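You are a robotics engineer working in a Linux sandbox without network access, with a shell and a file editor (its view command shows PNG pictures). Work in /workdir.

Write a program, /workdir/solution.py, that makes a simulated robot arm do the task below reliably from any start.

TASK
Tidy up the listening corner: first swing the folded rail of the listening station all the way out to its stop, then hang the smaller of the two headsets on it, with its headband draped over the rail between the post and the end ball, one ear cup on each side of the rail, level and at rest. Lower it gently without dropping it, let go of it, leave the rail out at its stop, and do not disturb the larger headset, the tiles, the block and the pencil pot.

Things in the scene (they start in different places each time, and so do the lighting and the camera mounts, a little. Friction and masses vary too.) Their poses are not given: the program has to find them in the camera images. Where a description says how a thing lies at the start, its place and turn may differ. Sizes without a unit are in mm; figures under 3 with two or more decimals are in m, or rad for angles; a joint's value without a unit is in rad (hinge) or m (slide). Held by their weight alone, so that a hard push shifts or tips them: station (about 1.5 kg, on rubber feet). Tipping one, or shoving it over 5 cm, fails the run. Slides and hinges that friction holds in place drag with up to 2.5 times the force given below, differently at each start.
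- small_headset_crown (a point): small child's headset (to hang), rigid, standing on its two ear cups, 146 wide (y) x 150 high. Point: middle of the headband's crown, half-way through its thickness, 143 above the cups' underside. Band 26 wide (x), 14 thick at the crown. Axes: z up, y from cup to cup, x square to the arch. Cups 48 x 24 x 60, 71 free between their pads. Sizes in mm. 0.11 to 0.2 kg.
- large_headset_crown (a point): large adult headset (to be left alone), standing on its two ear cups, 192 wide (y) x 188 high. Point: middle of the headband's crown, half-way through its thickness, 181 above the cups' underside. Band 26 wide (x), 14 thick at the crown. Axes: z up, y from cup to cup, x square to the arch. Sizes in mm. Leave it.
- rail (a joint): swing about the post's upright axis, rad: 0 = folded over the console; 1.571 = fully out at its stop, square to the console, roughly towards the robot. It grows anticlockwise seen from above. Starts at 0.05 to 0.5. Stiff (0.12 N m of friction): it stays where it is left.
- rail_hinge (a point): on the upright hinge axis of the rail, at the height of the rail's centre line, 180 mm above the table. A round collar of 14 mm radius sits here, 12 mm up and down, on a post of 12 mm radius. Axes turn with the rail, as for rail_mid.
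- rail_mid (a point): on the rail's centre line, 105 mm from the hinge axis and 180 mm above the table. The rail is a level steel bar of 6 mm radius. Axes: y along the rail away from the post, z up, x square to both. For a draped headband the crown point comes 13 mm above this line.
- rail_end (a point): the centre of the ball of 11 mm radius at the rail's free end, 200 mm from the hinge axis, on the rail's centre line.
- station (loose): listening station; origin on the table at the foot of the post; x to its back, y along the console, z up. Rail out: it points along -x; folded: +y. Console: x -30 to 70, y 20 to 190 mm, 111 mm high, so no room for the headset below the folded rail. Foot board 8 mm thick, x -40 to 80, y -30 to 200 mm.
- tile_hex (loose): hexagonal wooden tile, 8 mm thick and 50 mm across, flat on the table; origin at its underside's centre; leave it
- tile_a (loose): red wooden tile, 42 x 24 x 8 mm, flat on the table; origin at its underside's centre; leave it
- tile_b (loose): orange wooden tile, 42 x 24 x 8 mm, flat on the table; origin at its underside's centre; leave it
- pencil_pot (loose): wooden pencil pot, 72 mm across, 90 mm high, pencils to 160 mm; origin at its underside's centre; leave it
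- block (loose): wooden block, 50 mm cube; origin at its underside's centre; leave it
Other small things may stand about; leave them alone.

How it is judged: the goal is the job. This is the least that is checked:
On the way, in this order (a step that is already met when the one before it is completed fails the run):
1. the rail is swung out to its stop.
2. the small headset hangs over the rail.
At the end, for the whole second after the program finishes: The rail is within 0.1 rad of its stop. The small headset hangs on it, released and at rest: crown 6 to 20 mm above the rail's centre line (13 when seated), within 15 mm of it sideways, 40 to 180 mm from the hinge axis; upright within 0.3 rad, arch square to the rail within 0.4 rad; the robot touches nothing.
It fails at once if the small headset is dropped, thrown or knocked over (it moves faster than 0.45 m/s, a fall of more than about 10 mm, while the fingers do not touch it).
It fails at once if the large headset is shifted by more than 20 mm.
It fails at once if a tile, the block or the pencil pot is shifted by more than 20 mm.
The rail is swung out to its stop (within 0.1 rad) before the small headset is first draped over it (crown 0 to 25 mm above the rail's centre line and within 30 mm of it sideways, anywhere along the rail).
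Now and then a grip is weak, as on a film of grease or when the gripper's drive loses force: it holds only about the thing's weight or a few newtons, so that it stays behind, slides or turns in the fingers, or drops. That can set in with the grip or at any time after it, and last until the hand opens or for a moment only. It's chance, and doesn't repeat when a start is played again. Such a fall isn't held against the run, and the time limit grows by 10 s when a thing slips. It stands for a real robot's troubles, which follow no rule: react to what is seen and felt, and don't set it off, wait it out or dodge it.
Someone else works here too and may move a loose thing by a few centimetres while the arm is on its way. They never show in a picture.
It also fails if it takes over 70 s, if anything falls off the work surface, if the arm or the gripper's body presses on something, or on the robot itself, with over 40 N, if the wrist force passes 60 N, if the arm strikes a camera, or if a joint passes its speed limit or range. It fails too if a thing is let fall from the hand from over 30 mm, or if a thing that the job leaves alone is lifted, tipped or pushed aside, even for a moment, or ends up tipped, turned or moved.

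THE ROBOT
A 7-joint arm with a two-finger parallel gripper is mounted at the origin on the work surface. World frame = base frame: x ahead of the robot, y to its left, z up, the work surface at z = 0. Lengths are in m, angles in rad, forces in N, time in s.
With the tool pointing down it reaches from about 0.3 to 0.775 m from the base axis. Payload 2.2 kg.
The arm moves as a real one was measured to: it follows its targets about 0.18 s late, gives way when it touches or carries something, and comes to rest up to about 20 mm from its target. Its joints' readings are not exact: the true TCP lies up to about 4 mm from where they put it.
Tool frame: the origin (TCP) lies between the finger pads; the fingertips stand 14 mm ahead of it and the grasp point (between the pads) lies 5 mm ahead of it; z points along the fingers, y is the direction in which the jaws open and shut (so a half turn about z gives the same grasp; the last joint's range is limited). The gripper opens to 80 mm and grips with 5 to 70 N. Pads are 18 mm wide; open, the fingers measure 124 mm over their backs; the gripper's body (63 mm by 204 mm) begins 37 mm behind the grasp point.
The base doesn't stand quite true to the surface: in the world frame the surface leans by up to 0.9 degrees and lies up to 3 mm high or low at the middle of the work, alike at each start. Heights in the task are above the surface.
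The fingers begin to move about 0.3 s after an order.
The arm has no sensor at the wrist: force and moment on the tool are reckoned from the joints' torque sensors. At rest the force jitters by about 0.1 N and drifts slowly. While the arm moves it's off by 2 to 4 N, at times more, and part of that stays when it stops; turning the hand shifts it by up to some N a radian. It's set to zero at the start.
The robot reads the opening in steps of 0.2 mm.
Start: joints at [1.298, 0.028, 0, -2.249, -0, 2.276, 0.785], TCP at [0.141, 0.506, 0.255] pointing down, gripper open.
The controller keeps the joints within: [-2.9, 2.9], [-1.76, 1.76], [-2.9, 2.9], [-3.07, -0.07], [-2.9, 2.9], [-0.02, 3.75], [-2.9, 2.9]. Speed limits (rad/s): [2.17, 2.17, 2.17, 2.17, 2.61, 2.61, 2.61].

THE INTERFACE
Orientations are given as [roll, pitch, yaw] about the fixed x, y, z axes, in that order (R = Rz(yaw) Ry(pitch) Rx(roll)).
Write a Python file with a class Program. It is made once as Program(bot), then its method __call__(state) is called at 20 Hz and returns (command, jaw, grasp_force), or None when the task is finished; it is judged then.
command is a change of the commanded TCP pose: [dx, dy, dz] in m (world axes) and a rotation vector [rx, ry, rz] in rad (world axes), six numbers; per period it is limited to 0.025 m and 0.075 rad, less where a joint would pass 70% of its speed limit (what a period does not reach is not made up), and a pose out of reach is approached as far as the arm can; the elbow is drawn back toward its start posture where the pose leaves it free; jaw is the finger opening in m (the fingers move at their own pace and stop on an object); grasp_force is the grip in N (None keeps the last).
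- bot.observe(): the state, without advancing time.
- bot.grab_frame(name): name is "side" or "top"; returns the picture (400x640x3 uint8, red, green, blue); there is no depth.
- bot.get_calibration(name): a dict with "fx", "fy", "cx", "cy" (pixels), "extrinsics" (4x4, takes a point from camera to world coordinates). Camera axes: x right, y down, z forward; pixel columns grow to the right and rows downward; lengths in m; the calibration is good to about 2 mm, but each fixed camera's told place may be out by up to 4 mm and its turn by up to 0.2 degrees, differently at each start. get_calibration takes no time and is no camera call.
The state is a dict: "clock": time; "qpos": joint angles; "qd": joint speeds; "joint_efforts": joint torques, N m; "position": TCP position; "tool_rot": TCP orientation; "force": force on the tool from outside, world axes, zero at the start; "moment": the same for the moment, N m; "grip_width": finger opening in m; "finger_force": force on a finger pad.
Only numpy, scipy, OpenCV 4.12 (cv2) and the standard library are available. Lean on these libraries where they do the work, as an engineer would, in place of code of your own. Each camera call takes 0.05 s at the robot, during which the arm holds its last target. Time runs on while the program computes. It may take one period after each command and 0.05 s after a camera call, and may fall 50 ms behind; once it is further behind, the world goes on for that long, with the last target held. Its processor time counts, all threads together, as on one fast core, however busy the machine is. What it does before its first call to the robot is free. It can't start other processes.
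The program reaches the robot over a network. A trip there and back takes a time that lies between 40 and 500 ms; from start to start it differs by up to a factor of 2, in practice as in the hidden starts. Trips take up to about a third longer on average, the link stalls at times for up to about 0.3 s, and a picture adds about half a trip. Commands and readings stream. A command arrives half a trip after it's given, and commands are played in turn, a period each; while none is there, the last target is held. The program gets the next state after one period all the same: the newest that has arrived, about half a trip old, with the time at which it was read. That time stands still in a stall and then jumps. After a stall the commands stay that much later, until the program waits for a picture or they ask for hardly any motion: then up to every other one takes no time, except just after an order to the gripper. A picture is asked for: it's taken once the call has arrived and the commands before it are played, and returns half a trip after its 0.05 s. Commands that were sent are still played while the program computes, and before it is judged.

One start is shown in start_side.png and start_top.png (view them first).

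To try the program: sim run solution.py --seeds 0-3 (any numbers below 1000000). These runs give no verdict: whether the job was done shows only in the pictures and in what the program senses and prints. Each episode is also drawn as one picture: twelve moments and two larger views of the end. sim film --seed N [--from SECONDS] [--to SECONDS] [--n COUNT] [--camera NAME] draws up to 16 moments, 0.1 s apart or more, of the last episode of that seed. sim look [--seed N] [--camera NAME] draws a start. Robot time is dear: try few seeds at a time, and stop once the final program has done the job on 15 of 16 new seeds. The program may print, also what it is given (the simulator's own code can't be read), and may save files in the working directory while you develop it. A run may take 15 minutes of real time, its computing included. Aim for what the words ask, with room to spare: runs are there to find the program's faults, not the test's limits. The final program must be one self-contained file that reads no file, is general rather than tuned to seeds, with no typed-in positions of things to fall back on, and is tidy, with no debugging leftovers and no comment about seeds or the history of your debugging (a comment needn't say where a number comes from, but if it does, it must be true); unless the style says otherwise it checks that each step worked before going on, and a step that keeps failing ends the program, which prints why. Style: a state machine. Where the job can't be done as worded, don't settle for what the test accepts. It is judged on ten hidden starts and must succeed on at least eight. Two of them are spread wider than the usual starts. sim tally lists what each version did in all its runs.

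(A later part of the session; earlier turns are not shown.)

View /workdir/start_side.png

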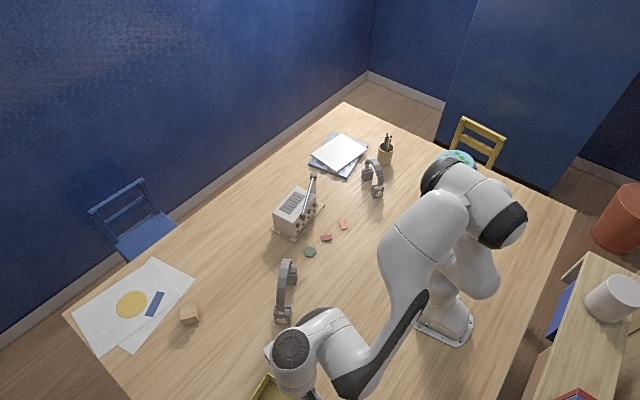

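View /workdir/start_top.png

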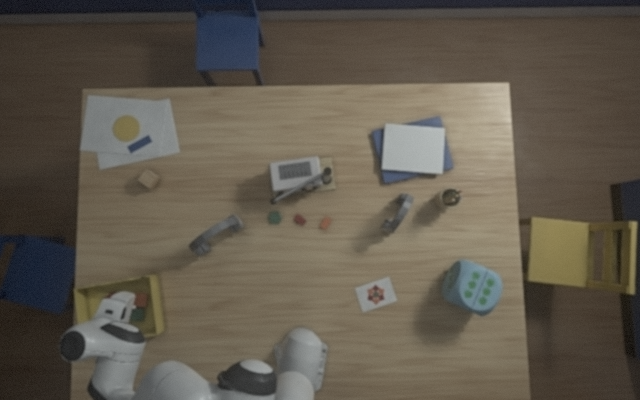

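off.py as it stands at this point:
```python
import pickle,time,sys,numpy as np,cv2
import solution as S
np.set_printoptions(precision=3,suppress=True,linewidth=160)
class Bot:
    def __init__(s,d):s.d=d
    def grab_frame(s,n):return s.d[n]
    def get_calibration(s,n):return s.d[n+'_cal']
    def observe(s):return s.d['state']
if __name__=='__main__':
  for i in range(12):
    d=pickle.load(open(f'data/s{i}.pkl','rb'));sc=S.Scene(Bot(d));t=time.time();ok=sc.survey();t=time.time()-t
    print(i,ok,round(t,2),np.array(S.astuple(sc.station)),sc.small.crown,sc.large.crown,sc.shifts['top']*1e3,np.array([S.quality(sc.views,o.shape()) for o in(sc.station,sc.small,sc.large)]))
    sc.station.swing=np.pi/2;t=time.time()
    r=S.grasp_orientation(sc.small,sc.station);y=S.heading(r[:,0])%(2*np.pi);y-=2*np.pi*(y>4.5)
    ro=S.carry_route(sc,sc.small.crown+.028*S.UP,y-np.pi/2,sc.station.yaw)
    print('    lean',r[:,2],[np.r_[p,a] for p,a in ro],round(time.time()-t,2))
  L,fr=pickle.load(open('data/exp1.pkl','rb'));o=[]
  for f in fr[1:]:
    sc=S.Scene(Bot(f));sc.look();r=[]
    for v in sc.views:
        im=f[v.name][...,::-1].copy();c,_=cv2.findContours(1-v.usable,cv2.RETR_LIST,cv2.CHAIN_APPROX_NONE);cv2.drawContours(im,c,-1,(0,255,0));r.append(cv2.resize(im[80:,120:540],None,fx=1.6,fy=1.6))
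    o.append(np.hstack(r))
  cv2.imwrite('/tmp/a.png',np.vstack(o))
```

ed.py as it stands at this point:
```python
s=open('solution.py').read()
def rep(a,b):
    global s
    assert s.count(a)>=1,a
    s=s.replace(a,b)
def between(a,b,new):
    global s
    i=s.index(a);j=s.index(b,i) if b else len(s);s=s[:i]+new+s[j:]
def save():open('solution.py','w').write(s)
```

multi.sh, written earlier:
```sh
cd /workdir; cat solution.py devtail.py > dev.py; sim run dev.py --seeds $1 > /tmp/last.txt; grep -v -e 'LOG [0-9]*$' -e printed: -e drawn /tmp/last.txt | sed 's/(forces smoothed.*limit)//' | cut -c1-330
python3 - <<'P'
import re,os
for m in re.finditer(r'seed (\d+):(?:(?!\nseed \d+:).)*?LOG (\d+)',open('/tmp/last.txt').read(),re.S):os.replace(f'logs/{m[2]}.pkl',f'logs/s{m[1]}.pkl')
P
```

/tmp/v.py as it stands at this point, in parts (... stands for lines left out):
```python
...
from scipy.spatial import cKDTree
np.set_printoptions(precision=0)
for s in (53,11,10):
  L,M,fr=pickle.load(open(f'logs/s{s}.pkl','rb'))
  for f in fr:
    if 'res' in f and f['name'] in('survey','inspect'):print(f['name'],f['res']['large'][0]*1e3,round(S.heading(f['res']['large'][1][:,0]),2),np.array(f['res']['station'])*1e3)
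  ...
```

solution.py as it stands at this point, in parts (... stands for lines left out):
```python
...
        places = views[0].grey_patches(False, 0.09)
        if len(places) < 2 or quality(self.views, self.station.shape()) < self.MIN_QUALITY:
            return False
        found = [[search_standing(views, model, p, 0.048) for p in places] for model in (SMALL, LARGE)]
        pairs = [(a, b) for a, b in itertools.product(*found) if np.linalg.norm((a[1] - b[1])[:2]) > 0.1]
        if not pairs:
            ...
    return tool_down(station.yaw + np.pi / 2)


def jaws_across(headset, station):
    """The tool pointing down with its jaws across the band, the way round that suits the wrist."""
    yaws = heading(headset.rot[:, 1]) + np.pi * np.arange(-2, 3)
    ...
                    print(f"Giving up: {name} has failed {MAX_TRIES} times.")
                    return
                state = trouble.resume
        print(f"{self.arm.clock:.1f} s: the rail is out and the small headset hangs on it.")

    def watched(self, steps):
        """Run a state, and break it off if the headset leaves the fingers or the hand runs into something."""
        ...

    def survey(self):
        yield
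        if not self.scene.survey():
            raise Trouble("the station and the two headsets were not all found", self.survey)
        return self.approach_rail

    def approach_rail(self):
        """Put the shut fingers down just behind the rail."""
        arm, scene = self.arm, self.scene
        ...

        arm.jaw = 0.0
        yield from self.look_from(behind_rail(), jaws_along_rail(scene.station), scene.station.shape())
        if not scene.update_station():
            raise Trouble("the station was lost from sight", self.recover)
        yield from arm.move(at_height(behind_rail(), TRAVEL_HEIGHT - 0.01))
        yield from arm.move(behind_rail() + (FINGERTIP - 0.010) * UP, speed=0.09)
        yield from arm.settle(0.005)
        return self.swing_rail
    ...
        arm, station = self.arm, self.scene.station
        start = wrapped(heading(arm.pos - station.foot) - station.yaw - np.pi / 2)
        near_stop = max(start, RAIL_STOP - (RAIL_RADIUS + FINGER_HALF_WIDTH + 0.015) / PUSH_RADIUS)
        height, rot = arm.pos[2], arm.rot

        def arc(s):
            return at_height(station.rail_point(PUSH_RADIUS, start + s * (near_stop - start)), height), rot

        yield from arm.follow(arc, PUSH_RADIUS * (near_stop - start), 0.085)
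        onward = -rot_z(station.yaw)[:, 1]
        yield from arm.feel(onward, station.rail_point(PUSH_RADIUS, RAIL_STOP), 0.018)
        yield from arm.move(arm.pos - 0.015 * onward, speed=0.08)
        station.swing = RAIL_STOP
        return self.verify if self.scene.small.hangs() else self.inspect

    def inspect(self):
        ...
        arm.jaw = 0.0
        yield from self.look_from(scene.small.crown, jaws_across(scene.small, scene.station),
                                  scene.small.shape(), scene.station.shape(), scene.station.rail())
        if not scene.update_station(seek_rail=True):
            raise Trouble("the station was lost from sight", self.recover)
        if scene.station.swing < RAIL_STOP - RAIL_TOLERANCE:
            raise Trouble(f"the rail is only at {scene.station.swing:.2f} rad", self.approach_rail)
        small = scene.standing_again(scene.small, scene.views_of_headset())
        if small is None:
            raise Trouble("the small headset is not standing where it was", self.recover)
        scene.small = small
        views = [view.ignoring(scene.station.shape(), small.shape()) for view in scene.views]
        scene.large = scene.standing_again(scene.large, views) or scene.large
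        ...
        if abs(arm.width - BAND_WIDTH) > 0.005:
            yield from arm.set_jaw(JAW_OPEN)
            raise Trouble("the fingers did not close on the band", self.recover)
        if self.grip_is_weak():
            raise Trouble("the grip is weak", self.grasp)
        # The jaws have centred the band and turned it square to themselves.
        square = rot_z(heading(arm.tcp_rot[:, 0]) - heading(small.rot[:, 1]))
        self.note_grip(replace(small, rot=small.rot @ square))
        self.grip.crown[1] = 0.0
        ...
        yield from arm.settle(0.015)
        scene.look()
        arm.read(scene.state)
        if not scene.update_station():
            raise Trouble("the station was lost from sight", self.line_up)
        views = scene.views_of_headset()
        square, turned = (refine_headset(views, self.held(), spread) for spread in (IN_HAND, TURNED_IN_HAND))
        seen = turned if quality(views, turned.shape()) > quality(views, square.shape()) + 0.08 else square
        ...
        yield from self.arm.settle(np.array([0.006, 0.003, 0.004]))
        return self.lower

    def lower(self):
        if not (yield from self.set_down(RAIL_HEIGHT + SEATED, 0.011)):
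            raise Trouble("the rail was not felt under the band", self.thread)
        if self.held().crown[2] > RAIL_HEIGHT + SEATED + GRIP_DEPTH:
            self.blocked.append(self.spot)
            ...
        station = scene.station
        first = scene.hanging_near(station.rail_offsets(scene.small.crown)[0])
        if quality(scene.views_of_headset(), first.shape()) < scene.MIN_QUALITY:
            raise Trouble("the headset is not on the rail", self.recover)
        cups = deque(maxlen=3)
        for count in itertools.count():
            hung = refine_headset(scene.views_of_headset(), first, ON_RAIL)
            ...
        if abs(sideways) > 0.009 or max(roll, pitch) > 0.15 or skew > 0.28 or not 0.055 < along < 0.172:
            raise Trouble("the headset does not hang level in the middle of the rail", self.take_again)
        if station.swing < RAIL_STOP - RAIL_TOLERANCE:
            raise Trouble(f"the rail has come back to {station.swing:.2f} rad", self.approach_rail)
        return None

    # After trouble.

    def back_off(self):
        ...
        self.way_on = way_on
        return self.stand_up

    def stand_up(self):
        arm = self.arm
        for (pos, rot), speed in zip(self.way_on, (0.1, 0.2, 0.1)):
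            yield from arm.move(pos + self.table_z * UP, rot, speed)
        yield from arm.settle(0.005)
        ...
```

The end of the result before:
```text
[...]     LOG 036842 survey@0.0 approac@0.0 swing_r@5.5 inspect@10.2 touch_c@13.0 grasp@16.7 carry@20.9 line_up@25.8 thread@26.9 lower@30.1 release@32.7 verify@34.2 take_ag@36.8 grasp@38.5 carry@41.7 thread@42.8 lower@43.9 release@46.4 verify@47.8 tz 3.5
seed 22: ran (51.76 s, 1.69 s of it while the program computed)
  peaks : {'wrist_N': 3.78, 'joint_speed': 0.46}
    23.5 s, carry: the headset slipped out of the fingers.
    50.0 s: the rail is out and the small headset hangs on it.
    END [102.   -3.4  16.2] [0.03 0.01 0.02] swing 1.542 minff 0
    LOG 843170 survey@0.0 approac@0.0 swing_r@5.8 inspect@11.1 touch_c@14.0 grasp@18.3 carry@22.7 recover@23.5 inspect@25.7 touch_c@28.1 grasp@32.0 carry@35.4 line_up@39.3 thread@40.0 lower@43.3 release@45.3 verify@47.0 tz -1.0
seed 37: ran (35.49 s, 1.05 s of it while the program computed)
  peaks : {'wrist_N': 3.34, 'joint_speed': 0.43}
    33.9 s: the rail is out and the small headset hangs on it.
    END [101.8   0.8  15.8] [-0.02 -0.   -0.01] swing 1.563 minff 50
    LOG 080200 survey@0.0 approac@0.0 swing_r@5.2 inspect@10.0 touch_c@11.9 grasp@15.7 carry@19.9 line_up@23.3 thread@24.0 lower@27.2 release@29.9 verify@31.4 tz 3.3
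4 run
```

```bash
cd /workdir; OMP_NUM_THREADS=1 python3 bias.py 45 53 22 37; cat > clr.py <<'E'
import sys
from off import *
from scipy.spatial.transform import Rotation as Ro
for s in sys.argv[1:]:
  L,M,fr=pickle.load(open(f'logs/s{s}.pkl','rb'));fr=[f for f in fr if 'res' in f]
  f=[f for f in fr if f['name']=='line_up'][-1];st=S.Station(*f['res']['station']);g=S.Headset(S.SMALL,*f['pre']);tz=f['res']['tz']*S.UP
  t0=[a for a,b in M if b=='carry' and a<f['state']['clock']][-1];t1=[a for a,b in M if b=='release' and a>t0]+[1e3];C=[l for l in L if t0<l['clock']<t1[0]]
  P=[(l['position']-tz,Ro.from_euler('xyz',l['tool_rot']).as_matrix()) for l in C];H=[g.carried_to(*p) for p in P]
  low=min(h.shape().corners()[:,2].min() for h in H if np.linalg.norm((h.crown-H[0].crown)[:2])>.015)
  ball=min([h.crown[2]-.198 for h in H if abs(st.rail_offsets(h.crown)[0]-.2)<.02 and abs(st.rail_offsets(h.crown)[1])<.03]+[1])
  hand=min(np.linalg.norm(S.HAND.placed(*p).cloud(30)-st.rail_point(.2),axis=1).min()-.011 for p in P)
  rel=[l for l in L if l['name']=='release'][-12:][0];gg=S.Headset(S.SMALL,f['res']['grip'],f['res']['grot'])
  seat=gg.carried_to(rel['position']-tz,Ro.from_euler('xyz',rel['tool_rot']).as_matrix()).crown[2]-.193
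  ts=[a for a,b in M if b=='inspect'][0];ff=[l['finger_force'] for l in L if ts-2<l['clock']<ts+.2]
  print(s,'cups %.0f band-ball %.0f hand-ball %.0f seat %.1f'%(low*1e3,ball*1e3,hand*1e3,seat*1e3),'stop ff %.2f->%.2f'%(np.median(ff),max(ff)),'swing',np.array([f['res']['station'][3] for f in fr if f['name'] in('inspect','line_up','verify')][:5]),'yaw',np.array([fr[i]['res']['station'][2] for i in(0,-1)]),'shove %.0f'%(1e3*np.linalg.norm(np.subtract(fr[0]['res']['station'][:2],fr[-1]['res']['station'][:2]))),'minq4 %.2f'%min(l['qpos'][3] for l in L))
E
python3 clr.py 17 21 28 47 45 53 22 37; python3 ov.py all 53 22
```

View /tmp/a.png

```text
45 truth both/top/side [-0.9  4.4 -3.3] err kin,cur,side,xy,zfree,tight [-2.5  1.0  1.8  1.1  0.6  0.7] [0.24, 0.8] seat z -1.5 tz 3.3 [1.0 3.3 0.0]
53 truth both/top/side [-8.2 -8.1 -6.3] err kin,cur,side,xy,zfree,tight [4.6 7.6 4.3 7.1 9.2 6.7] [0.16, 0.84] seat z -4.1 tz 3.5 [2.0 0.6 0.0]
22 truth both/top/side [-3.5 -3.6 -0.8] err kin,cur,side,xy,zfree,tight [2.0 3.1 2.7 3.6 2.7 3.1] [0.05, 0.74] seat z 2.8 tz -1.0 [ 1.3 -0.0  0.0]
37 truth both/top/side [0.6 3.4 0.6] err kin,cur,side,xy,zfree,tight [ 0.9 -0.3 -1.8 -0.2 -0.8 -0.2] [0.23, 0.7] seat z -1.2 tz 3.3 [ 2.1 -1.3  0.0]
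17 cups 26 band-ball 30 hand-ball 47 seat 1.5 stop ff 0.57->1.98 swing [1.573 1.591 1.567 1.567 1.567] yaw [-0.12  -0.111] shove 2 minq4 -2.92
21 cups 27 band-ball 28 hand-ball 33 seat -1.5 stop ff 0.75->1.66 swing [1.591 1.595 1.577 1.577 1.577] yaw [-0.265 -0.24 ] shove 5 minq4 -2.74
28 cups 27 band-ball 39 hand-ball 45 seat -1.4 stop ff 0.81->1.75 swing [1.571 1.586 1.579 1.579 1.579] yaw [-0.284 -0.277] shove 1 minq4 -2.91
47 cups 26 band-ball 91 hand-ball 43 seat 0.5 stop ff 0.42->1.78 swing [1.577 1.592 1.575 1.575 1.575] yaw [-0.256 -0.248] shove 2 minq4 -2.92
45 cups 27 band-ball 110 hand-ball 42 seat -1.8 stop ff 0.63->2.26 swing [1.57  1.593 1.587 1.587 1.587] yaw [0.057 0.071] shove 2 minq4 -2.89
53 cups 27 band-ball 83 hand-ball 41 seat 2.2 stop ff 0.52->1.56 swing [1.585 1.593 1.585 1.585 1.585] yaw [0.121 0.124] shove 0 minq4 -2.90
22 cups 26 band-ball 31 hand-ball 35 seat 2.7 stop ff 0.82->1.75 swing [1.568 1.565 1.555 1.542 1.542] yaw [-0.006  0.029] shove 4 minq4 -2.67
37 cups 27 band-ball 30 hand-ball 33 seat -1.5 stop ff 0.48->1.97 swing [1.569 1.569 1.563 1.563 1.563] yaw [0.014 0.028] shove 2 minq4 -2.84
```

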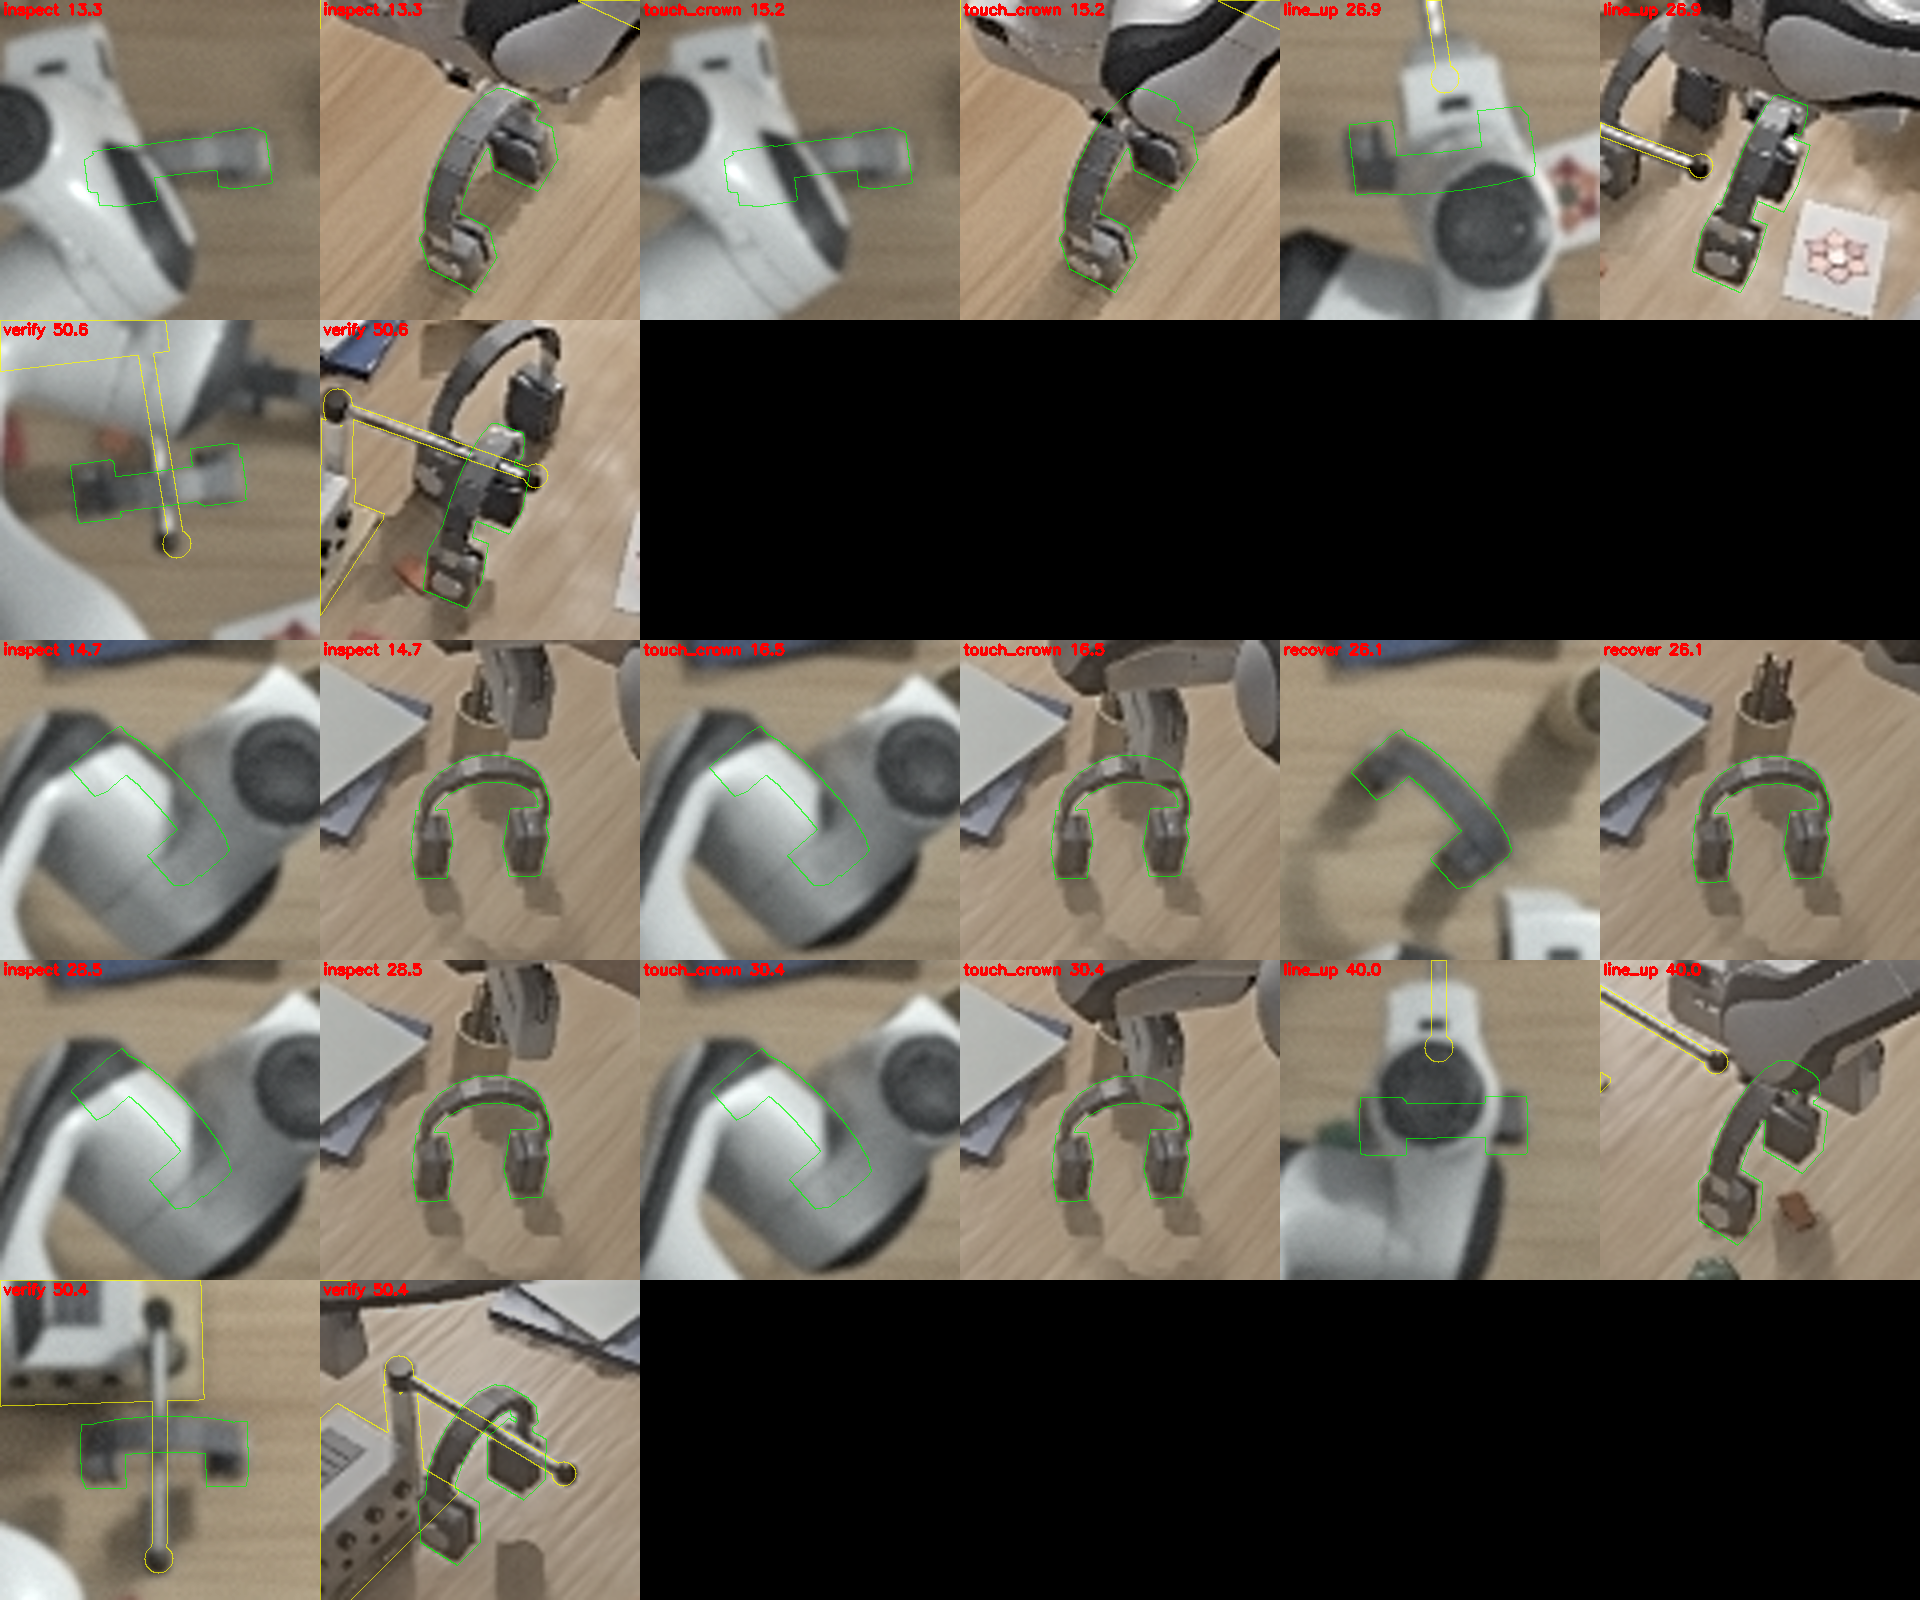

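```bash
cd /workdir; python3 - <<'E'
from ed import *
rep("def jaws_across(",'''def pushing_orientation(station, point):
    """The tool's orientation for pushing the rail at point; far from the base it points outwards to gain reach."""
    reach = np.hypot(point[0], point[1])
    lean = np.clip((reach - 0.73) / 0.25, 0.0, 0.25)
    return turn(np.cross(point, UP) / reach, lean) @ jaws_along_rail(station)


def jaws_across(''')
rep("yield from arm.move(at_height(behind_rail(), TRAVEL_HEIGHT - 0.01))","yield from arm.move(at_height(behind_rail(), TRAVEL_HEIGHT - 0.01),\n                            pushing_orientation(scene.station, behind_rail()))")
rep("        height, rot = arm.pos[2], arm.rot\n","        height = arm.pos[2]\n")
rep("            return at_height(station.rail_point(PUSH_RADIUS, start + s * (near_stop - start)), height), rot\n",
"            point = station.rail_point(PUSH_RADIUS, start + s * (near_stop - start))\n            return at_height(point, height), pushing_orientation(station, point)\n")
rep("search_standing(views, model, p, 0.048)","search_standing(views, model, p, 0.064)")
rep('''        if not self.scene.survey():
''','''        if not self.scene.survey():
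            aside = rot_z(0.15)      # in case the arm hides something
            yield from self.arm.move(aside @ self.arm.pos + 0.03 * UP, aside @ self.arm.rot)
            yield from self.arm.settle(0.02)
''')
rep('''        if not scene.update_station():
            raise Trouble("the station was lost from sight", self.recover)
        station = scene.station
''','''        if not scene.update_station(seek_rail=True):
            raise Trouble("the station was lost from sight", self.recover)
        station = scene.station
''')
rep('''        print(f"{self.arm.clock:.1f} s: the rail is out and the small headset hangs on it.")
''','')
rep('''self.approach_rail)
        return None
''','''self.approach_rail)
        print(f"{arm.clock:.1f} s: done. The rail is at {station.swing:.2f} rad; the headset hangs {along * 1000:.0f} mm"
              f" from the hinge, {abs(sideways) * 1000:.0f} mm off centre, tilted {max(roll, pitch):.2f} rad.")
        return None
''')
rep('''        if self.grip_is_weak():
            raise Trouble("the grip is weak", self.grasp)
        # The jaws have centred the band and turned it square to themselves.
''','''        if self.grip_is_weak():
            raise Trouble("the grip is weak", self.grasp)
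        # The jaws have centred the band between them and turned it square to themselves.
''')
rep('''        station.swing = RAIL_STOP
''','''        station.swing = RAIL_STOP        # the next state checks this in the pictures
''')
rep('''            raise Trouble("the headset is not on the rail", self.recover)
''','''            raise Trouble("the headset is not on the rail", self.recover)
''')
rep("    def stand_up(self):\n","    def stand_up(self):\n        \"\"\"Turn the headset upright, put it down in a free place and let go.\"\"\"\n")
rep("    def lower(self):\n","    def lower(self):\n        \"\"\"Feel for the rail, and check by the height that it is the rail that was felt.\"\"\"\n")
save()
E
sed -n '1,/^class Program/p' solution.py; awk 'length>120{print FILENAME": "FNR": "length}' solution.py; bash multi.sh 29,33,57; python3 clr.py 29 33 57
```

```text
"""Swing the listening station's rail out to its stop and hang the small headset on it.

The station and the headsets are found by fitting rendered models to both cameras' pictures.
The rail is pushed round with the shut fingers, the headset is taken by its crown, and both
the crown's height and the seating on the rail are found by touch.  Program is the state machine.
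"""
import copy
import itertools
from collections import Counter, deque
from dataclasses import astuple, dataclass, field, replace

import cv2
import numpy as np
from scipy.spatial import cKDTree
from scipy.spatial.transform import Rotation

cv2.setNumThreads(1)

PERIOD = 0.05
ORIGIN, UP = np.zeros(3), np.array([0.0, 0.0, 1.0])

# The things, in m and rad.
RAIL_HEIGHT, RAIL_LENGTH, RAIL_RADIUS, RAIL_STOP = 0.180, 0.200, 0.006, np.pi / 2
SMALL_CROWN, LARGE_CROWN = 0.143, 0.181
BAND_WIDTH, BAND_THICKNESS = 0.026, 0.014
SEATED = RAIL_RADIUS + BAND_THICKNESS / 2    # crown above the rail's centre line

# The robot.
FINGERTIP = 0.014                            # ahead of the TCP
FINGER_HALF_WIDTH = 0.009
JAW_OPEN = 0.07
GRIP_FORCE = 50.0
JOINT_SPEEDS = np.array([2.17] * 4 + [2.61] * 3)
SAFE_JOINTS = np.array([[-2.6, -1.5, -2.6, -2.92, -2.6, 0.3, -2.65], [2.6, 1.5, 2.6, -0.5, 2.6, 3.5, 2.65]])

# The job.
PUSH_RADIUS = 0.15                           # where the fingers push the rail, from the hinge
HANG_RADIUS = 0.105                          # where the headset is hung if there is room
ENTRY_RADIUS = RAIL_LENGTH + 0.055           # where the arch is lined up, off the end ball
GRIP_DEPTH = 0.012                           # below the band's top: the tips must not meet the rail
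CROWN_TO_TCP = BAND_THICKNESS / 2 - GRIP_DEPTH + FINGERTIP
CARRY_LIFT = 0.030                           # cups above the table, to pass over the tiles
THREAD_GAP = 0.024                           # band above the rail while it is moved along it
TRAVEL_HEIGHT = 0.24                         # TCP height at which the fingers clear everything
SHOULDER_GRIP = np.array([0, 0.042, -0.013])  # where the band's slope is gripped, from the crown
SHOULDER_LEAN = 0.6
CUP_GRIP = np.array([0.013, 0.054, -0.105])  # the TCP on an ear cup, from the crown
CUP_LEAN = 0.6                               # of the hand on a cup, from the headset's x towards its z
RAIL_TOLERANCE = 0.06
MAX_TRIES = 4


# ---------------------------------------------------------------------------- geometry

def turn(axis, angle):
    return Rotation.from_rotvec(np.asarray(axis, float) * angle).as_matrix()


def rot_z(angle):
    return turn(UP, angle)


def rotation_between(start, end):
    return Rotation.from_matrix(end @ start.T).as_rotvec()


def heading(vector):
    return np.arctan2(vector[1], vector[0])


def wrapped(angle):
    return (angle + np.pi) % (2 * np.pi) - np.pi


def at_height(point, z):
    return np.array([point[0], point[1], z])


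def tool_down(yaw):
    return rot_z(yaw) @ np.diag([1.0, -1.0, -1.0])


def lattice(x, y, z):
    return np.array(list(itertools.product(x, y, z)), float)


def box_faces(corners, shades):
    """Outward-wound faces of a box-like solid given in mm; a face of shade 0 is left out."""
    sides = [(0, 1, 3, 2), (4, 6, 7, 5), (0, 4, 5, 1), (2, 3, 7, 6), (0, 2, 6, 4), (1, 5, 7, 3)]
    faces = []
    for side, shade in zip(sides, shades):
        quad = corners[list(side)]
        outward = np.cross(quad[2] - quad[0], quad[3] - quad[1]) @ (quad.mean(0) - corners.mean(0))
        if shade:
            faces.append(((quad if outward > 0 else quad[::-1]) / 1000, shade))
    return faces


@dataclass
class Shape:
    """Flat faces and rods (end, end, radius, shade); parts of one shade number look alike."""
    quads: np.ndarray
    shades: np.ndarray
    rods: list = field(default_factory=list)
    depth_sorted: bool = True

    @classmethod
    def of(cls, faces, **options):
        return cls(np.array([f[0] for f in faces]), np.array([f[1] for f in faces]), **options)

    def placed(self, pos, rot):
        rods = [(rot @ a + pos, rot @ b + pos, radius, shade) for a, b, radius, shade in self.rods]
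        return Shape(self.quads @ rot.T + pos, self.shades, rods, self.depth_sorted)

    def corners(self):
        return np.vstack([self.quads.reshape(-1, 3)] + [rod[:2] for rod in self.rods])

    def cloud(self, n):
        """Points on the faces, n by n on each, and along the rods' axes."""
        u, v, _ = lattice(np.linspace(0, 1, n), np.linspace(0, 1, n), [0]).T
        blend = np.c_[(1 - u) * (1 - v), u * (1 - v), u * v, (1 - u) * v]
        lines = [np.linspace(a, b, 3 * n) for a, b, _, _ in self.rods]
        return np.vstack([(blend @ self.quads).reshape(-1, 3)] + lines)


def headset_shape(crown, half_span, cup_half, cup_inner, cup_outer, cup_height, arch_foot):
    """A headset with its origin at the crown; sizes in mm."""
    faces = []
    for side in (-1, 1):
        cup = lattice((-cup_half, cup_half), (side * cup_inner, side * cup_outer), (0, cup_height))
        stem = lattice((-7, 7), (side * half_span - 3, side * half_span + 3), (cup_height, arch_foot))
        faces += box_faces(cup, (1, 1, 2, 2, 3, 3)) + box_faces(stem, (1, 1, 2, 2, 0, 0))
    rise = crown + 3 - arch_foot
    for k, ends in enumerate(itertools.pairwise(np.linspace(0, np.pi, 10))):
        piece = [(x, (half_span + d) * np.cos(a), arch_foot + (rise + d) * np.sin(a))
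                 for x in (-13, 13) for a in ends for d in (-4 - 6 * np.sin(a) ** 4, 4)]
        faces += box_faces(np.array(piece), (4, 4, 0, 0, 4, 5 + k // 3))
    return Shape.of(faces).placed(-crown / 1000 * UP, np.eye(3))


# Sizes that the task does not give (arches, large cups, grille, knobs) are fitted to pictures.
SMALL = headset_shape(143, 65, 23, 35.5, 69.5, 60, 78)
LARGE = headset_shape(181, 84, 27, 50, 88.5, 76, 100)
CONSOLE = Shape.of(box_faces(lattice((-50, 50), (-85, 85), (-103, 0)), [1] * 6))
CONSOLE_TOP = np.array([0.020, 0.105, 0.111])
STATION_BODY = Shape.of(
    box_faces(lattice((-40, 80), (-30, 200), (0, 8)), (1, 1, 1, 1, 0, 1))
    + box_faces(lattice((-11, 11), (-11, 11), (8, 168)), (2, 2, 2, 2, 0, 0))
    + box_faces(lattice((-30, 70), (20, 190), (8, 111)), (3, 3, 4, 4, 0, 5))
    + box_faces(lattice((5, 55), (52, 159), (111, 112)), (0, 0, 0, 0, 0, 6)),
    rods=[(knob, knob, 0.009, 7) for knob in lattice([-0.035], 0.044 + 0.041 * np.arange(4), [0.074])],
    depth_sorted=False)
SURROUNDINGS = Shape.of(box_faces(lattice((-90, 90), (-90, 90), (0, 100)), [1] * 6))
HAND = Shape.of(box_faces(lattice((-32, 32), (-102, 102), (-105, -32)), [1] * 6))


@dataclass
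class Station:
    x: float
    y: float
    yaw: float
    swing: float

    @property
    def foot(self):
        return np.array([self.x, self.y, 0.0])

    def rail_point(self, radius, swing=None):
        angle = self.yaw + (self.swing if swing is None else swing)
        return self.foot + [-radius * np.sin(angle), radius * np.cos(angle), RAIL_HEIGHT]

    def rail_axes(self):
        """Axes of a headset that hangs on the rail: x towards the post, z up."""
        return rot_z(self.yaw + self.swing - RAIL_STOP)

    def rail_offsets(self, points):
        """Distances of points along the rail from the hinge, sideways from it and above it."""
        return (points - self.rail_point(0)) @ self.rail_axes() * [-1, 1, 1]

    def rail(self):
        hinge, end = self.rail_point(0), self.rail_point(RAIL_LENGTH)
        rods = [(hinge, end, RAIL_RADIUS, 8), (end, end, 0.011, 9),
                (hinge - 0.006 * UP, hinge + 0.006 * UP, 0.014, 9)]
        return Shape(np.zeros((0, 4, 3)), np.zeros(0), rods)

    def body(self):
        return STATION_BODY.placed(self.foot, rot_z(self.yaw))

    def shape(self):
        body = self.body()
        return replace(body, rods=body.rods + self.rail().rods)


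@dataclass
class Headset:
    model: Shape
    crown: np.ndarray
    rot: np.ndarray

    def shape(self):
        return self.model.placed(self.crown, self.rot)

    def hangs(self):
        return self.crown[2] > RAIL_HEIGHT

    def adjusted(self, change):
        """Shifted along, then turned about, its own axes."""
        return Headset(self.model, self.crown + self.rot @ change[:3], self.rot @ turn(change[3:], 1))

    def seen_from(self, pos, rot):
        """The same headset, in the frame at pos and rot."""
        return Headset(self.model, (self.crown - pos) @ rot, rot.T @ self.rot)

    def carried_to(self, pos, rot):
        """The inverse of seen_from."""
        return Headset(self.model, pos + rot @ self.crown, rot @ self.rot)

    def frame_for(self, crown, rot):
        """The pose of the frame that it is given in, which would put it at crown and rot."""
        frame = rot @ self.rot.T
        return crown - frame @ self.crown, frame


# ---------------------------------------------------------------------------- kinematics

def link_frames(q):
    """Frames of the seven joints and of the tool."""
    frames, frame = [], np.eye(4)
    lengths = (0, 0, 0, 0.0825, -0.0825, 0, 0.088, 0)
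    offsets = (0.333, 0, 0.316, 0, 0.384, 0, 0, 0.2056)
    twists = np.array([0, -1, 1, 1, -1, 1, 1, 0]) * np.pi / 2
    for a, d, twist, angle in zip(lengths, offsets, twists, [*q, -np.pi / 4]):
        c, s, ct, st = np.cos(angle), np.sin(angle), np.cos(twist), np.sin(twist)
        frame = frame @ [[c, -s, 0, a], [s * ct, c * ct, -st, -d * st],
                         [s * st, c * st, ct, d * ct], [0, 0, 0, 1]]
        frames.append(frame)
    return np.array(frames)


def joint_change(frames, twist):
    axes, places = frames[:7, :3, 2], frames[:7, :3, 3]
    jacobian = np.c_[np.cross(axes, frames[7, :3, 3] - places), axes].T
    return np.linalg.lstsq(jacobian, twist, rcond=None)[0]


def joints_for(pos, rot, q=None):
    """Joint angles for a tool pose: near q, or else near the arm's preferred posture."""
    if q is None:
        azimuth = heading(pos)
        q = np.array([azimuth, 0, 0, -2.25, 0, 2.25, wrapped(azimuth - heading(rot[:, 0]) + np.pi / 4)])
    for _ in range(3):
        frames = link_frames(q)
        q = q + joint_change(frames, np.r_[pos - frames[7, :3, 3], rotation_between(frames[7, :3, :3], rot)])
    return q


def within_safe_range(q):
    return np.all((SAFE_JOINTS[0] < q) & (q < SAFE_JOINTS[1]))


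def lowest_reach(point):
    """Lowest TCP height above a point at which the elbow keeps clear of its limit."""
    gap = np.hypot(point[0], point[1]) - 0.088
    return 0.128 + np.sqrt(0.245 ** 2 - gap ** 2) if gap < 0.245 else 0.0


def robot_shape(q, opening):
    """A slightly oversized outline of the robot."""
    frames = link_frames(q)

    def at(k, x=0.0, y=0.0, z=0.0):
        return (frames[k] @ [x, y, z, 1])[:3]

    rods = [(ORIGIN, at(0), 0.1), (at(1, z=-0.07), at(1, z=0.07), 0.075), (at(1), at(2, z=-0.06), 0.075),
            (at(2, z=-0.06), at(3), 0.07), (at(3, z=-0.06), at(3, z=0.06), 0.07),
            (at(3), at(4, z=-0.27), 0.07), (at(4, z=-0.27), at(4, z=-0.21), 0.065),
            (at(4, y=0.04, z=-0.21), at(4, y=0.085, z=-0.1), 0.045),
            (at(4, y=0.085, z=-0.1), at(4, y=0.08), 0.05), (at(4, y=0.08), at(4), 0.058),
            (at(4), at(6), 0.055), (at(6, z=-0.04), at(6, z=0.075), 0.054)]
    for side in (-1, 1):
        rods.append((at(7, y=side * (opening / 2 + 0.012), z=-0.035),
                     at(7, y=side * (opening / 2 + 0.005), z=0.005), 0.013))
    return replace(HAND.placed(at(7), frames[7, :3, :3]), rods=[(*rod, 1) for rod in rods])


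def arm_clearance(q, opening, points):
    """Distance of the hand and the arm from the points, and of the wrist from the table."""
    tool = link_frames(q)[7]
    outside = np.abs((points - tool[:3, 3]) @ tool[:3, :3] + 0.068 * UP) - [0.032, 0.102, 0.036]
    gaps = [np.linalg.norm(np.maximum(outside, 0), axis=1).min()]
    for start, end, radius, _ in robot_shape(q, opening).rods[5:]:
        axis = end - start
        nearest = start + np.clip((points - start) @ axis / (axis @ axis), 0, 1)[:, None] * axis
        gaps.append(np.linalg.norm(points - nearest, axis=1).min() - radius)
        if radius > 0.03:
            gaps.append(min(start[2], end[2]) - radius)
    return min(gaps)


# ---------------------------------------------------------------------------- vision

FINE = 4             # models are drawn at this many times the pictures' resolution
COLOUR_NOISE = 0.08
WORK_AREA = lattice(np.linspace(0.3, 0.7, 20), np.linspace(-0.4, 0.4, 40), [0])


def crop(image, window):
    """The window's part of an image, zero where it leaves the picture."""
    shift = np.float32([[1, 0, -window[0]], [0, 1, -window[1]]])
    size = (window[2:] - window[:2]).tolist()
    return cv2.warpAffine(image, shift, size, flags=cv2.INTER_NEAREST)


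def disc(size):
    return cv2.getStructuringElement(cv2.MORPH_ELLIPSE, (size, size))


class View:
    """One picture: its geometry, its greyness (0 for wood, lit or not; 1 for grey) and its usable pixels."""

    def __init__(self, name, image, calibration, shift, robot):
        self.name = name
        self.focal = np.array([calibration["fx"], calibration["fy"]])
        self.centre = np.array([calibration["cx"], calibration["cy"]])
        extrinsics = np.array(calibration["extrinsics"])
        self.rot, self.origin = extrinsics[:3, :3], extrinsics[:3, 3] + shift
        self.whole = np.array([0, 0, image.shape[1], image.shape[0]])
        self.usable = np.ones(image.shape[:2], np.uint8)
        self.usable = self.usable_without([robot])

        rgb = image.astype(np.float32)
        # The side camera's brightness is sharper than its colour, and is softened to match.
        luma = cv2.GaussianBlur(cv2.cvtColor(rgb, cv2.COLOR_RGB2GRAY), (0, 0), 1.1 if name == "side" else 0.5) + 1
        red, green, blue = cv2.split(cv2.GaussianBlur(rgb, (0, 0), 0.5))
        warmth = (red - blue) / luma
        u, v = self.project(WORK_AREA).astype(int).T
        u, v = u[self.usable[v, u] > 0], v[self.usable[v, u] > 0]
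        self.grey = 1 - warmth / np.percentile(warmth[v, u], 65)
        self.usable[(np.maximum(green, blue) - red) / luma > 0.17] = 0
        luma /= np.median(luma[v, u])
        self.colour = np.dstack([0.5 * luma, luma * self.grey]).astype(np.float32)

    def usable_without(self, shapes):
        usable = self.usable.copy()
        for shape in shapes:
            usable[cv2.dilate(self.draw(shape, self.whole, 1), disc(3)) > 0] = 0
        return usable

    def ignoring(self, *shapes):
        view = copy.copy(self)
        view.usable = self.usable_without(shapes)
        return view

    def project(self, points):
        local = (points - self.origin) @ self.rot
        return local[..., :2] / local[..., 2:] * self.focal + self.centre

    def back_project(self, pixel, z):
        ray = self.rot @ np.r_[(pixel - self.centre) / self.focal, 1]
        return self.origin + ray * (z - self.origin[2]) / ray[2]

    def window(self, shape, margin):
        pixels = self.project(shape.corners())
        return np.r_[np.floor(pixels.min(0)) - margin, np.ceil(pixels.max(0)) + margin].astype(int)
< truncated lines 365-713 >
...tion_between(facing, facing if rot is None else rot)
        length = max(np.linalg.norm(goal - start), np.linalg.norm(spin) * speed / 1.1)
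        yield from self.follow(lambda s: (start + s * (goal - start), turn(spin, s) @ facing), length, speed)

    def travel(self, goal, rot=None):
        """Move to goal, rising first if the fingers are among the things."""
        if self.pos[2] < TRAVEL_HEIGHT - 0.005:
            yield from self.move(at_height(self.pos, TRAVEL_HEIGHT), speed=0.2)
        yield from self.move(goal, rot)

    def wait(self, seconds):
        for _ in range(round(seconds / PERIOD)):
            yield

    def hold_still(self, seconds):
        """Wait without trimming, which would push against whatever is being touched."""
        for _ in self.wait(seconds):
            self.trimming = False
            yield

    def settle(self, tolerance, timeout=1.5):
        """Wait until the tool is near its goal and nearly still."""
        recent = deque(maxlen=4)
        for _ in self.wait(timeout):
            if not recent or self.clock > recent[-1][0]:
                recent.append((self.clock, self.tcp))
            still = len(recent) == 4 and np.linalg.norm(self.tcp - recent[0][1]) < max(0.001, np.min(tolerance) / 4)
            if still and np.all(np.abs(self.tcp - self.pos) < tolerance):
                return
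            yield

    def set_jaw(self, opening):
        """Order the fingers, and hold still until they are there or have stopped on something."""
        self.jaw, start = opening, self.width
        recent = deque(maxlen=4)
        for _ in self.hold_still(2.0):
            if not recent or self.clock > recent[-1][0]:
                recent.append((self.clock, self.width))
            stopped = abs(self.width - start) > 0.004 and abs(self.width - recent[0][1]) < 0.0005
            if abs(self.width - opening) < 0.003 or (stopped and len(recent) == 4):
                return
            yield

    def feel(self, direction, limit, speed):
        """Creep until the tool touches something or is level with limit.  Returns where it touched, or None.

        The wrist force jumps when the joints start to move, so it is compared with its own recent past.
        The pads' force is clean, but tells of a touch only while they hold nothing.
        """
        begin, samples = self.tcp, []
        for _ in self.wait(((limit - self.pos) @ direction + 0.025) / speed):
            self.pos = self.pos + direction * speed * PERIOD
            yield
            if samples and self.clock <= samples[-1][0]:
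                continue
            pads = self.state["finger_force"] if self.width < 0.004 else 0.0
            samples.append((self.clock, (self.tcp - begin) @ direction, -self.force @ direction, pads))
            clock, gone, resistance, pads = np.array(samples).T
            age = self.clock - clock
            earlier, lately = (age > 0.25) & (age < 1.0) & (gone > 0.001), np.argmax(age < 0.22)
            touched = resistance[-1] - resistance[0] > 9
            if earlier.any():
                rise = resistance[-1] - np.median(resistance[earlier])
                held_up = gone[-1] - gone[lately] < 0.45 * speed * age[lately]
                touched |= rise > (2.0 if held_up else 4.5) or pads[-1] > pads[earlier].max() + 0.25
            if touched or (self.tcp - limit) @ direction > 0:
                self.pos = self.pos + direction * ((self.tcp - self.pos) @ direction)
                return self.tcp if touched else None
        return None


# ---------------------------------------------------------------------------- planning

@dataclass
class Spot:
    """A place for the headset on the rail: its distance from the hinge and its turn from square."""
    radius: float
    skew: float


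def choose_spot(scene, blocked):
    """The spot nearest the rail's middle with room beside the console and the large headset, or None."""
    station = scene.station
    obstacles = cKDTree(np.vstack([station.body().cloud(16), scene.large.shape().cloud(6)]))
    outline = np.vstack([SMALL.cloud(4) + (SEATED + lift) * UP for lift in (0, 0.03)])

    def room(spot):
        points = outline @ (station.rail_axes() @ rot_z(spot.skew)).T + station.rail_point(spot.radius)
        return min(0.03, obstacles.query(points, distance_upper_bound=0.03)[0].min())

    spots = [Spot(radius, skew) for radius in np.arange(0.075, 0.161, 0.01) for skew in (0, 0.15, -0.15)
             if all(abs(radius - other.radius) > 0.015 for other in blocked)]
    best = max(spots, key=lambda s: room(s) - 0.1 * abs(s.radius - HANG_RADIUS) - 0.07 * abs(s.skew), default=None)
    return best if best and room(best) > 0.004 else None


def threading_route(station, spot, crown):
    """Crown positions from a place in line with the rail to just above the spot."""
    hang = station.rail_point(spot.radius)
    height = max(crown[2], RAIL_HEIGHT + SEATED + THREAD_GAP)
    return [at_height(station.rail_point(station.rail_offsets(crown)[0]), height), at_height(hang, height),
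            hang + (SEATED + 0.018) * UP]


def carry_route(scene, spot, grip, crown, yaw):
    """Poses (crown, yaw) that take a lifted headset to a place in line with the rail.

    The route stays low and ends off the end ball if there is room, and otherwise goes over the top.
    """
    station = scene.station
    outward, across = -station.rail_axes()[:, 0], station.rail_axes()[:, 1]
    side = across * np.sign(station.rail_offsets(crown)[1])
    obstacles = cKDTree(scene.obstacles())
    hand = (HAND.cloud(5) - grip.crown) @ grip.rot
    outline = np.vstack([SMALL.cloud(2), hand])

    def clearance(route):
        points = [outline @ rot_z(a + s * (b - a)).T + p + s * (q - p)
                  for (p, a), (q, b) in itertools.pairwise(route) for s in np.linspace(0.1, 1, 10)]
        return min(0.03, obstacles.query(np.vstack(points), distance_upper_bound=0.03)[0].min())

    def reachable(point, z):
        return at_height(point, max(z, lowest_reach(point)))

    def score(route):
        onward = [(point, station.yaw + spot.skew) for point in threading_route(station, spot, route[-1][0])]
        return min(enough, clearance(route + onward))

    start, routes = (crown, yaw), []
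    enough = min(0.021, clearance([start, start]) - 0.003)
    low = max(crown[2], RAIL_HEIGHT + 0.042 - hand[:, 2].min())     # the hand's body passes over the ball
    entry = reachable(station.rail_point(ENTRY_RADIUS), low)
    if entry[2] < 0.3:
        gate = reachable(entry + 0.11 * side, low)
        ahead = (gate - crown) * min(1.0, 0.05 / np.linalg.norm(gate - crown))
        for clear_off in (ahead, 0.07 * outward, 0.07 * side, 0.14 * outward):
            routes.append([start, (reachable(crown + clear_off, crown[2]), yaw),
                           (gate, station.yaw), (entry, station.yaw)])
    high = RAIL_HEIGHT + SMALL_CROWN + 0.035
    for clear in (crown + aside * side for aside in (0.0, 0.04, 0.08)):
        routes.append([start, (clear, yaw), (at_height(clear, high), yaw),
                       (at_height(station.rail_point(spot.radius), high), station.yaw)])
    return max(routes, key=score)[1:]


def jaws_along_rail(station):
    return tool_down(station.yaw + np.pi / 2)


def pushing_orientation(station, point):
    """The tool's orientation for pushing the rail at point; far from the base it points outwards to gain reach."""
    reach = np.hypot(point[0], point[1])
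    lean = np.clip((reach - 0.73) / 0.25, 0.0, 0.25)
    return turn(np.cross(point, UP) / reach, lean) @ jaws_along_rail(station)


def jaws_across(headset, station):
    """The tool pointing down with its jaws across the band, the way round that suits the wrist."""
    yaws = heading(headset.rot[:, 1]) + np.pi * np.arange(-2, 3)
    yaws = yaws[np.abs(yaws - heading(headset.crown) - np.pi / 4) < 2.4]
    return tool_down(min(yaws, key=lambda yaw: abs(yaw - station.yaw - np.pi / 2)))


def crown_grasp(headset, station):
    """Tool orientation on the crown, leaning a little if the hand would meet the rail; None if there is no room."""
    tcp = headset.crown + CROWN_TO_TCP * UP
    rail_top = np.linspace(station.rail_point(0), station.rail_point(RAIL_LENGTH + 0.011), 30) + 0.012 * UP
    for lean in (0, 0.1, -0.1, 0.18, -0.18):
        rot = jaws_across(headset, station) @ turn([1, 0, 0], lean)
        x, y, z = np.abs((rail_top - tcp) @ rot).T
        under_fingers, under_body = (x < 0.032) & (y < 0.072), (x < 0.05) & (y < 0.12)
        if not under_fingers.any() and np.all(z[under_body] < 0.029):
            return rot
    return None


def shoulder_grasp(scene):
    """Tool pose on the slope of the band, on the side with more room; None if neither has enough."""
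    headset, points = scene.small, scene.obstacles()
    upright = jaws_across(headset, scene.station)

    def room(pose):
        pos, rot = pose
        q = joints_for(pos, rot, joints_for(pos, upright))
        return arm_clearance(q, JAW_OPEN, points) if within_safe_range(q) else 0.0

    best = max(((headset.crown + headset.rot @ (SHOULDER_GRIP * [1, side, 1]),
                 turn(headset.rot[:, 0], -side * SHOULDER_LEAN) @ upright) for side in (-1, 1)), key=room)
    return best if room(best) > 0.018 else None


def try_path(scene, q, poses, load=None):
    """The joints at the end of a path of tool poses, or None if it nears a joint's limit or an obstacle."""
    points = scene.obstacles()
    tree = None if load is None else cKDTree(points)
    for (start, facing), (goal, rot) in itertools.pairwise(poses):
        spin = rotation_between(facing, rot)
        count = int(max(np.linalg.norm(spin) / 0.3, np.linalg.norm(goal - start) / 0.05)) + 1
        for s in np.arange(1, count + 1) / count:
            pose = start + s * (goal - start), turn(spin, s) @ facing
            q = joints_for(*pose, q)
            if not within_safe_range(q) or arm_clearance(q, JAW_OPEN, points) < 0.016:
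                return None
            if load and tree.query(load.carried_to(*pose).shape().corners())[0].min() < 0.008:
                return None
    return q


def standing_places(scene):
    """Poses (crown, rot) with bare table for the headset and for the hand on its +x side."""
    crowns = lattice(np.arange(0.28, 0.62, 0.03), np.arange(-0.42, 0.43, 0.03), [SMALL_CROWN])
    along, sideways, _ = scene.station.rail_offsets(crowns).T
    reach = np.hypot(crowns[:, 0], crowns[:, 1])
    crowns = crowns[(reach > 0.38) & (reach < 0.62) & (np.hypot(sideways, np.maximum(along - RAIL_LENGTH, 0)) > 0.14)
                    & (np.linalg.norm(crowns - scene.large.crown, axis=1) > 0.22)]
    footprint = lattice(np.linspace(-0.025, 0.1, 6), np.linspace(-0.08, 0.08, 7), [-SMALL_CROWN])
    places = []
    for rot in map(rot_z, np.arange(12) * np.pi / 6):
        room = scene.free_room(crowns[:, None] + footprint @ rot.T).min(1)
        places += [(crown, rot) for crown in crowns[room > 0.018]]
    return places


def plan_standing_up(scene):
    """Tool poses for taking the lying headset by an ear cup and standing it in a free place, or None.

    Returns the way in, and the way on from there to just above the place.
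    """
    headset, places, options = scene.small, standing_places(scene), []
    for cup, flip in itertools.product((-1, 1), (0, np.pi)):
        rot = headset.rot @ turn([0, 1, 0], -np.pi / 2 - CUP_LEAN) @ rot_z(flip)
        pos = headset.crown + headset.rot @ (CUP_GRIP * [1, cup, 1])
        way_in = [(at_height(pos - 0.1 * rot[:, 2], TRAVEL_HEIGHT), rot), (pos - 0.06 * rot[:, 2], rot), (pos, rot)]
        start = (way_in[0][0], jaws_along_rail(scene.station))
        q = try_path(scene, joints_for(*start), [start] + way_in)
        if q is None:
            continue
        load = headset.seen_from(pos, rot)
        for place in places:
            goal, facing = load.frame_for(*place)
            spin = np.arccos(np.clip((np.trace(rot.T @ facing) - 1) / 2, -1, 1))
            if spin < 2.4:
                options.append((np.linalg.norm(goal - pos) + 0.15 * spin, way_in, q, load, goal, facing))
    options.sort(key=lambda option: option[0])
    for _, way_in, q, load, goal, facing in options[:20] + options[20:400:10]:
        pos, rot = way_in[-1]
        way_on = [(pos + 0.06 * UP, rot), (goal + 0.06 * UP, facing), (goal + 0.022 * UP, facing)]
        q = try_path(scene, q, [(pos, rot)] + way_on, load)
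        way_out = [(goal, facing), (goal - 0.07 * facing[:, 2], facing)]
        if q is not None and try_path(scene, q, way_out) is not None:
            return way_in, way_on
    return None


# ---------------------------------------------------------------------------- state machine

class Trouble(Exception):
    """A step did not work; the machine goes on from the given state."""

    def __init__(self, reason, resume):
        super().__init__(reason)
        self.resume = resume


class Program:
solution.py: 1266: 121
seed 29: ran (37.03 s, 1.32 s of it while the program computed)
  peaks : {'wrist_N': 5.18, 'joint_speed': 0.47}
    35.4 s: done. The rail is at 1.59 rad; the headset hangs 103 mm from the hinge, 2 mm off centre, tilted 0.02 rad.
    END [103.4  -2.2  14.6] [ 0.02 -0.01  0.01] swing 1.586 minff 50
    LOG 028585 survey@0.0 approac@0.0 swing_r@6.0 inspect@11.4 touch_c@13.7 grasp@17.4 carry@21.4 line_up@24.9 thread@25.6 lower@28.8 release@31.3 verify@32.8 tz 2.6
seed 33: ran (40.89 s, 1.52 s of it while the program computed)
  peaks : {'wrist_N': 4.27, 'joint_speed': 0.45}; upsets: ['small_headset was moved 18 mm at 14.0 s']
    14.9 s, touch_crown: the small headset has been moved.
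    39.2 s: done. The rail is at 1.58 rad; the headset hangs 104 mm from the hinge, 0 mm off centre, tilted 0.01 rad.
    END [103.5   0.1  12.7] [-0.01 -0.01  0.  ] swing 1.578 minff 50
    LOG 146497 survey@0.0 approac@0.0 swing_r@5.6 inspect@10.5 touch_c@12.9 inspect@14.9 touch_c@16.5 grasp@20.2 carry@24.3 line_up@28.2 thread@29.0 lower@32.2 release@34.7 verify@36.4 tz 4.1
seed 57: ran (38.63 s, 1.3 s of it while the program computed)
  peaks : {'wrist_N': 4.06, 'joint_speed': 0.46}
    37.0 s: done. The rail is at 1.58 rad; the headset hangs 101 mm from the hinge, 1 mm off centre, tilted 0.02 rad.
    END [101.3  -1.3  18.3] [ 0.02 -0.01 -0.01] swing 1.582 minff 50
    LOG 089053 survey@0.0 approac@0.0 swing_r@6.6 inspect@12.1 touch_c@14.7 grasp@18.8 carry@22.9 line_up@26.5 thread@27.4 lower@30.6 release@32.8 verify@34.4 tz -0.9
3 run
29 cups 27 band-ball 29 hand-ball 32 seat -0.4 stop ff 0.92->2.33 swing [1.579 1.591 1.586 1.586 1.586] yaw [-0.191 -0.183] shove 1 minq4 -2.60
33 cups 28 band-ball 30 hand-ball 32 seat -1.9 stop ff 0.83->2.00 swing [1.582 1.578 1.58  1.578 1.578] yaw [-0.191 -0.177] shove 2 minq4 -2.66
57 cups 28 band-ball 30 hand-ball 34 seat 2.2 stop ff 0.90->2.06 swing [1.582 1.59  1.582 1.582 1.582] yaw [-0.156 -0.146] shove 3 minq4 -2.55
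```

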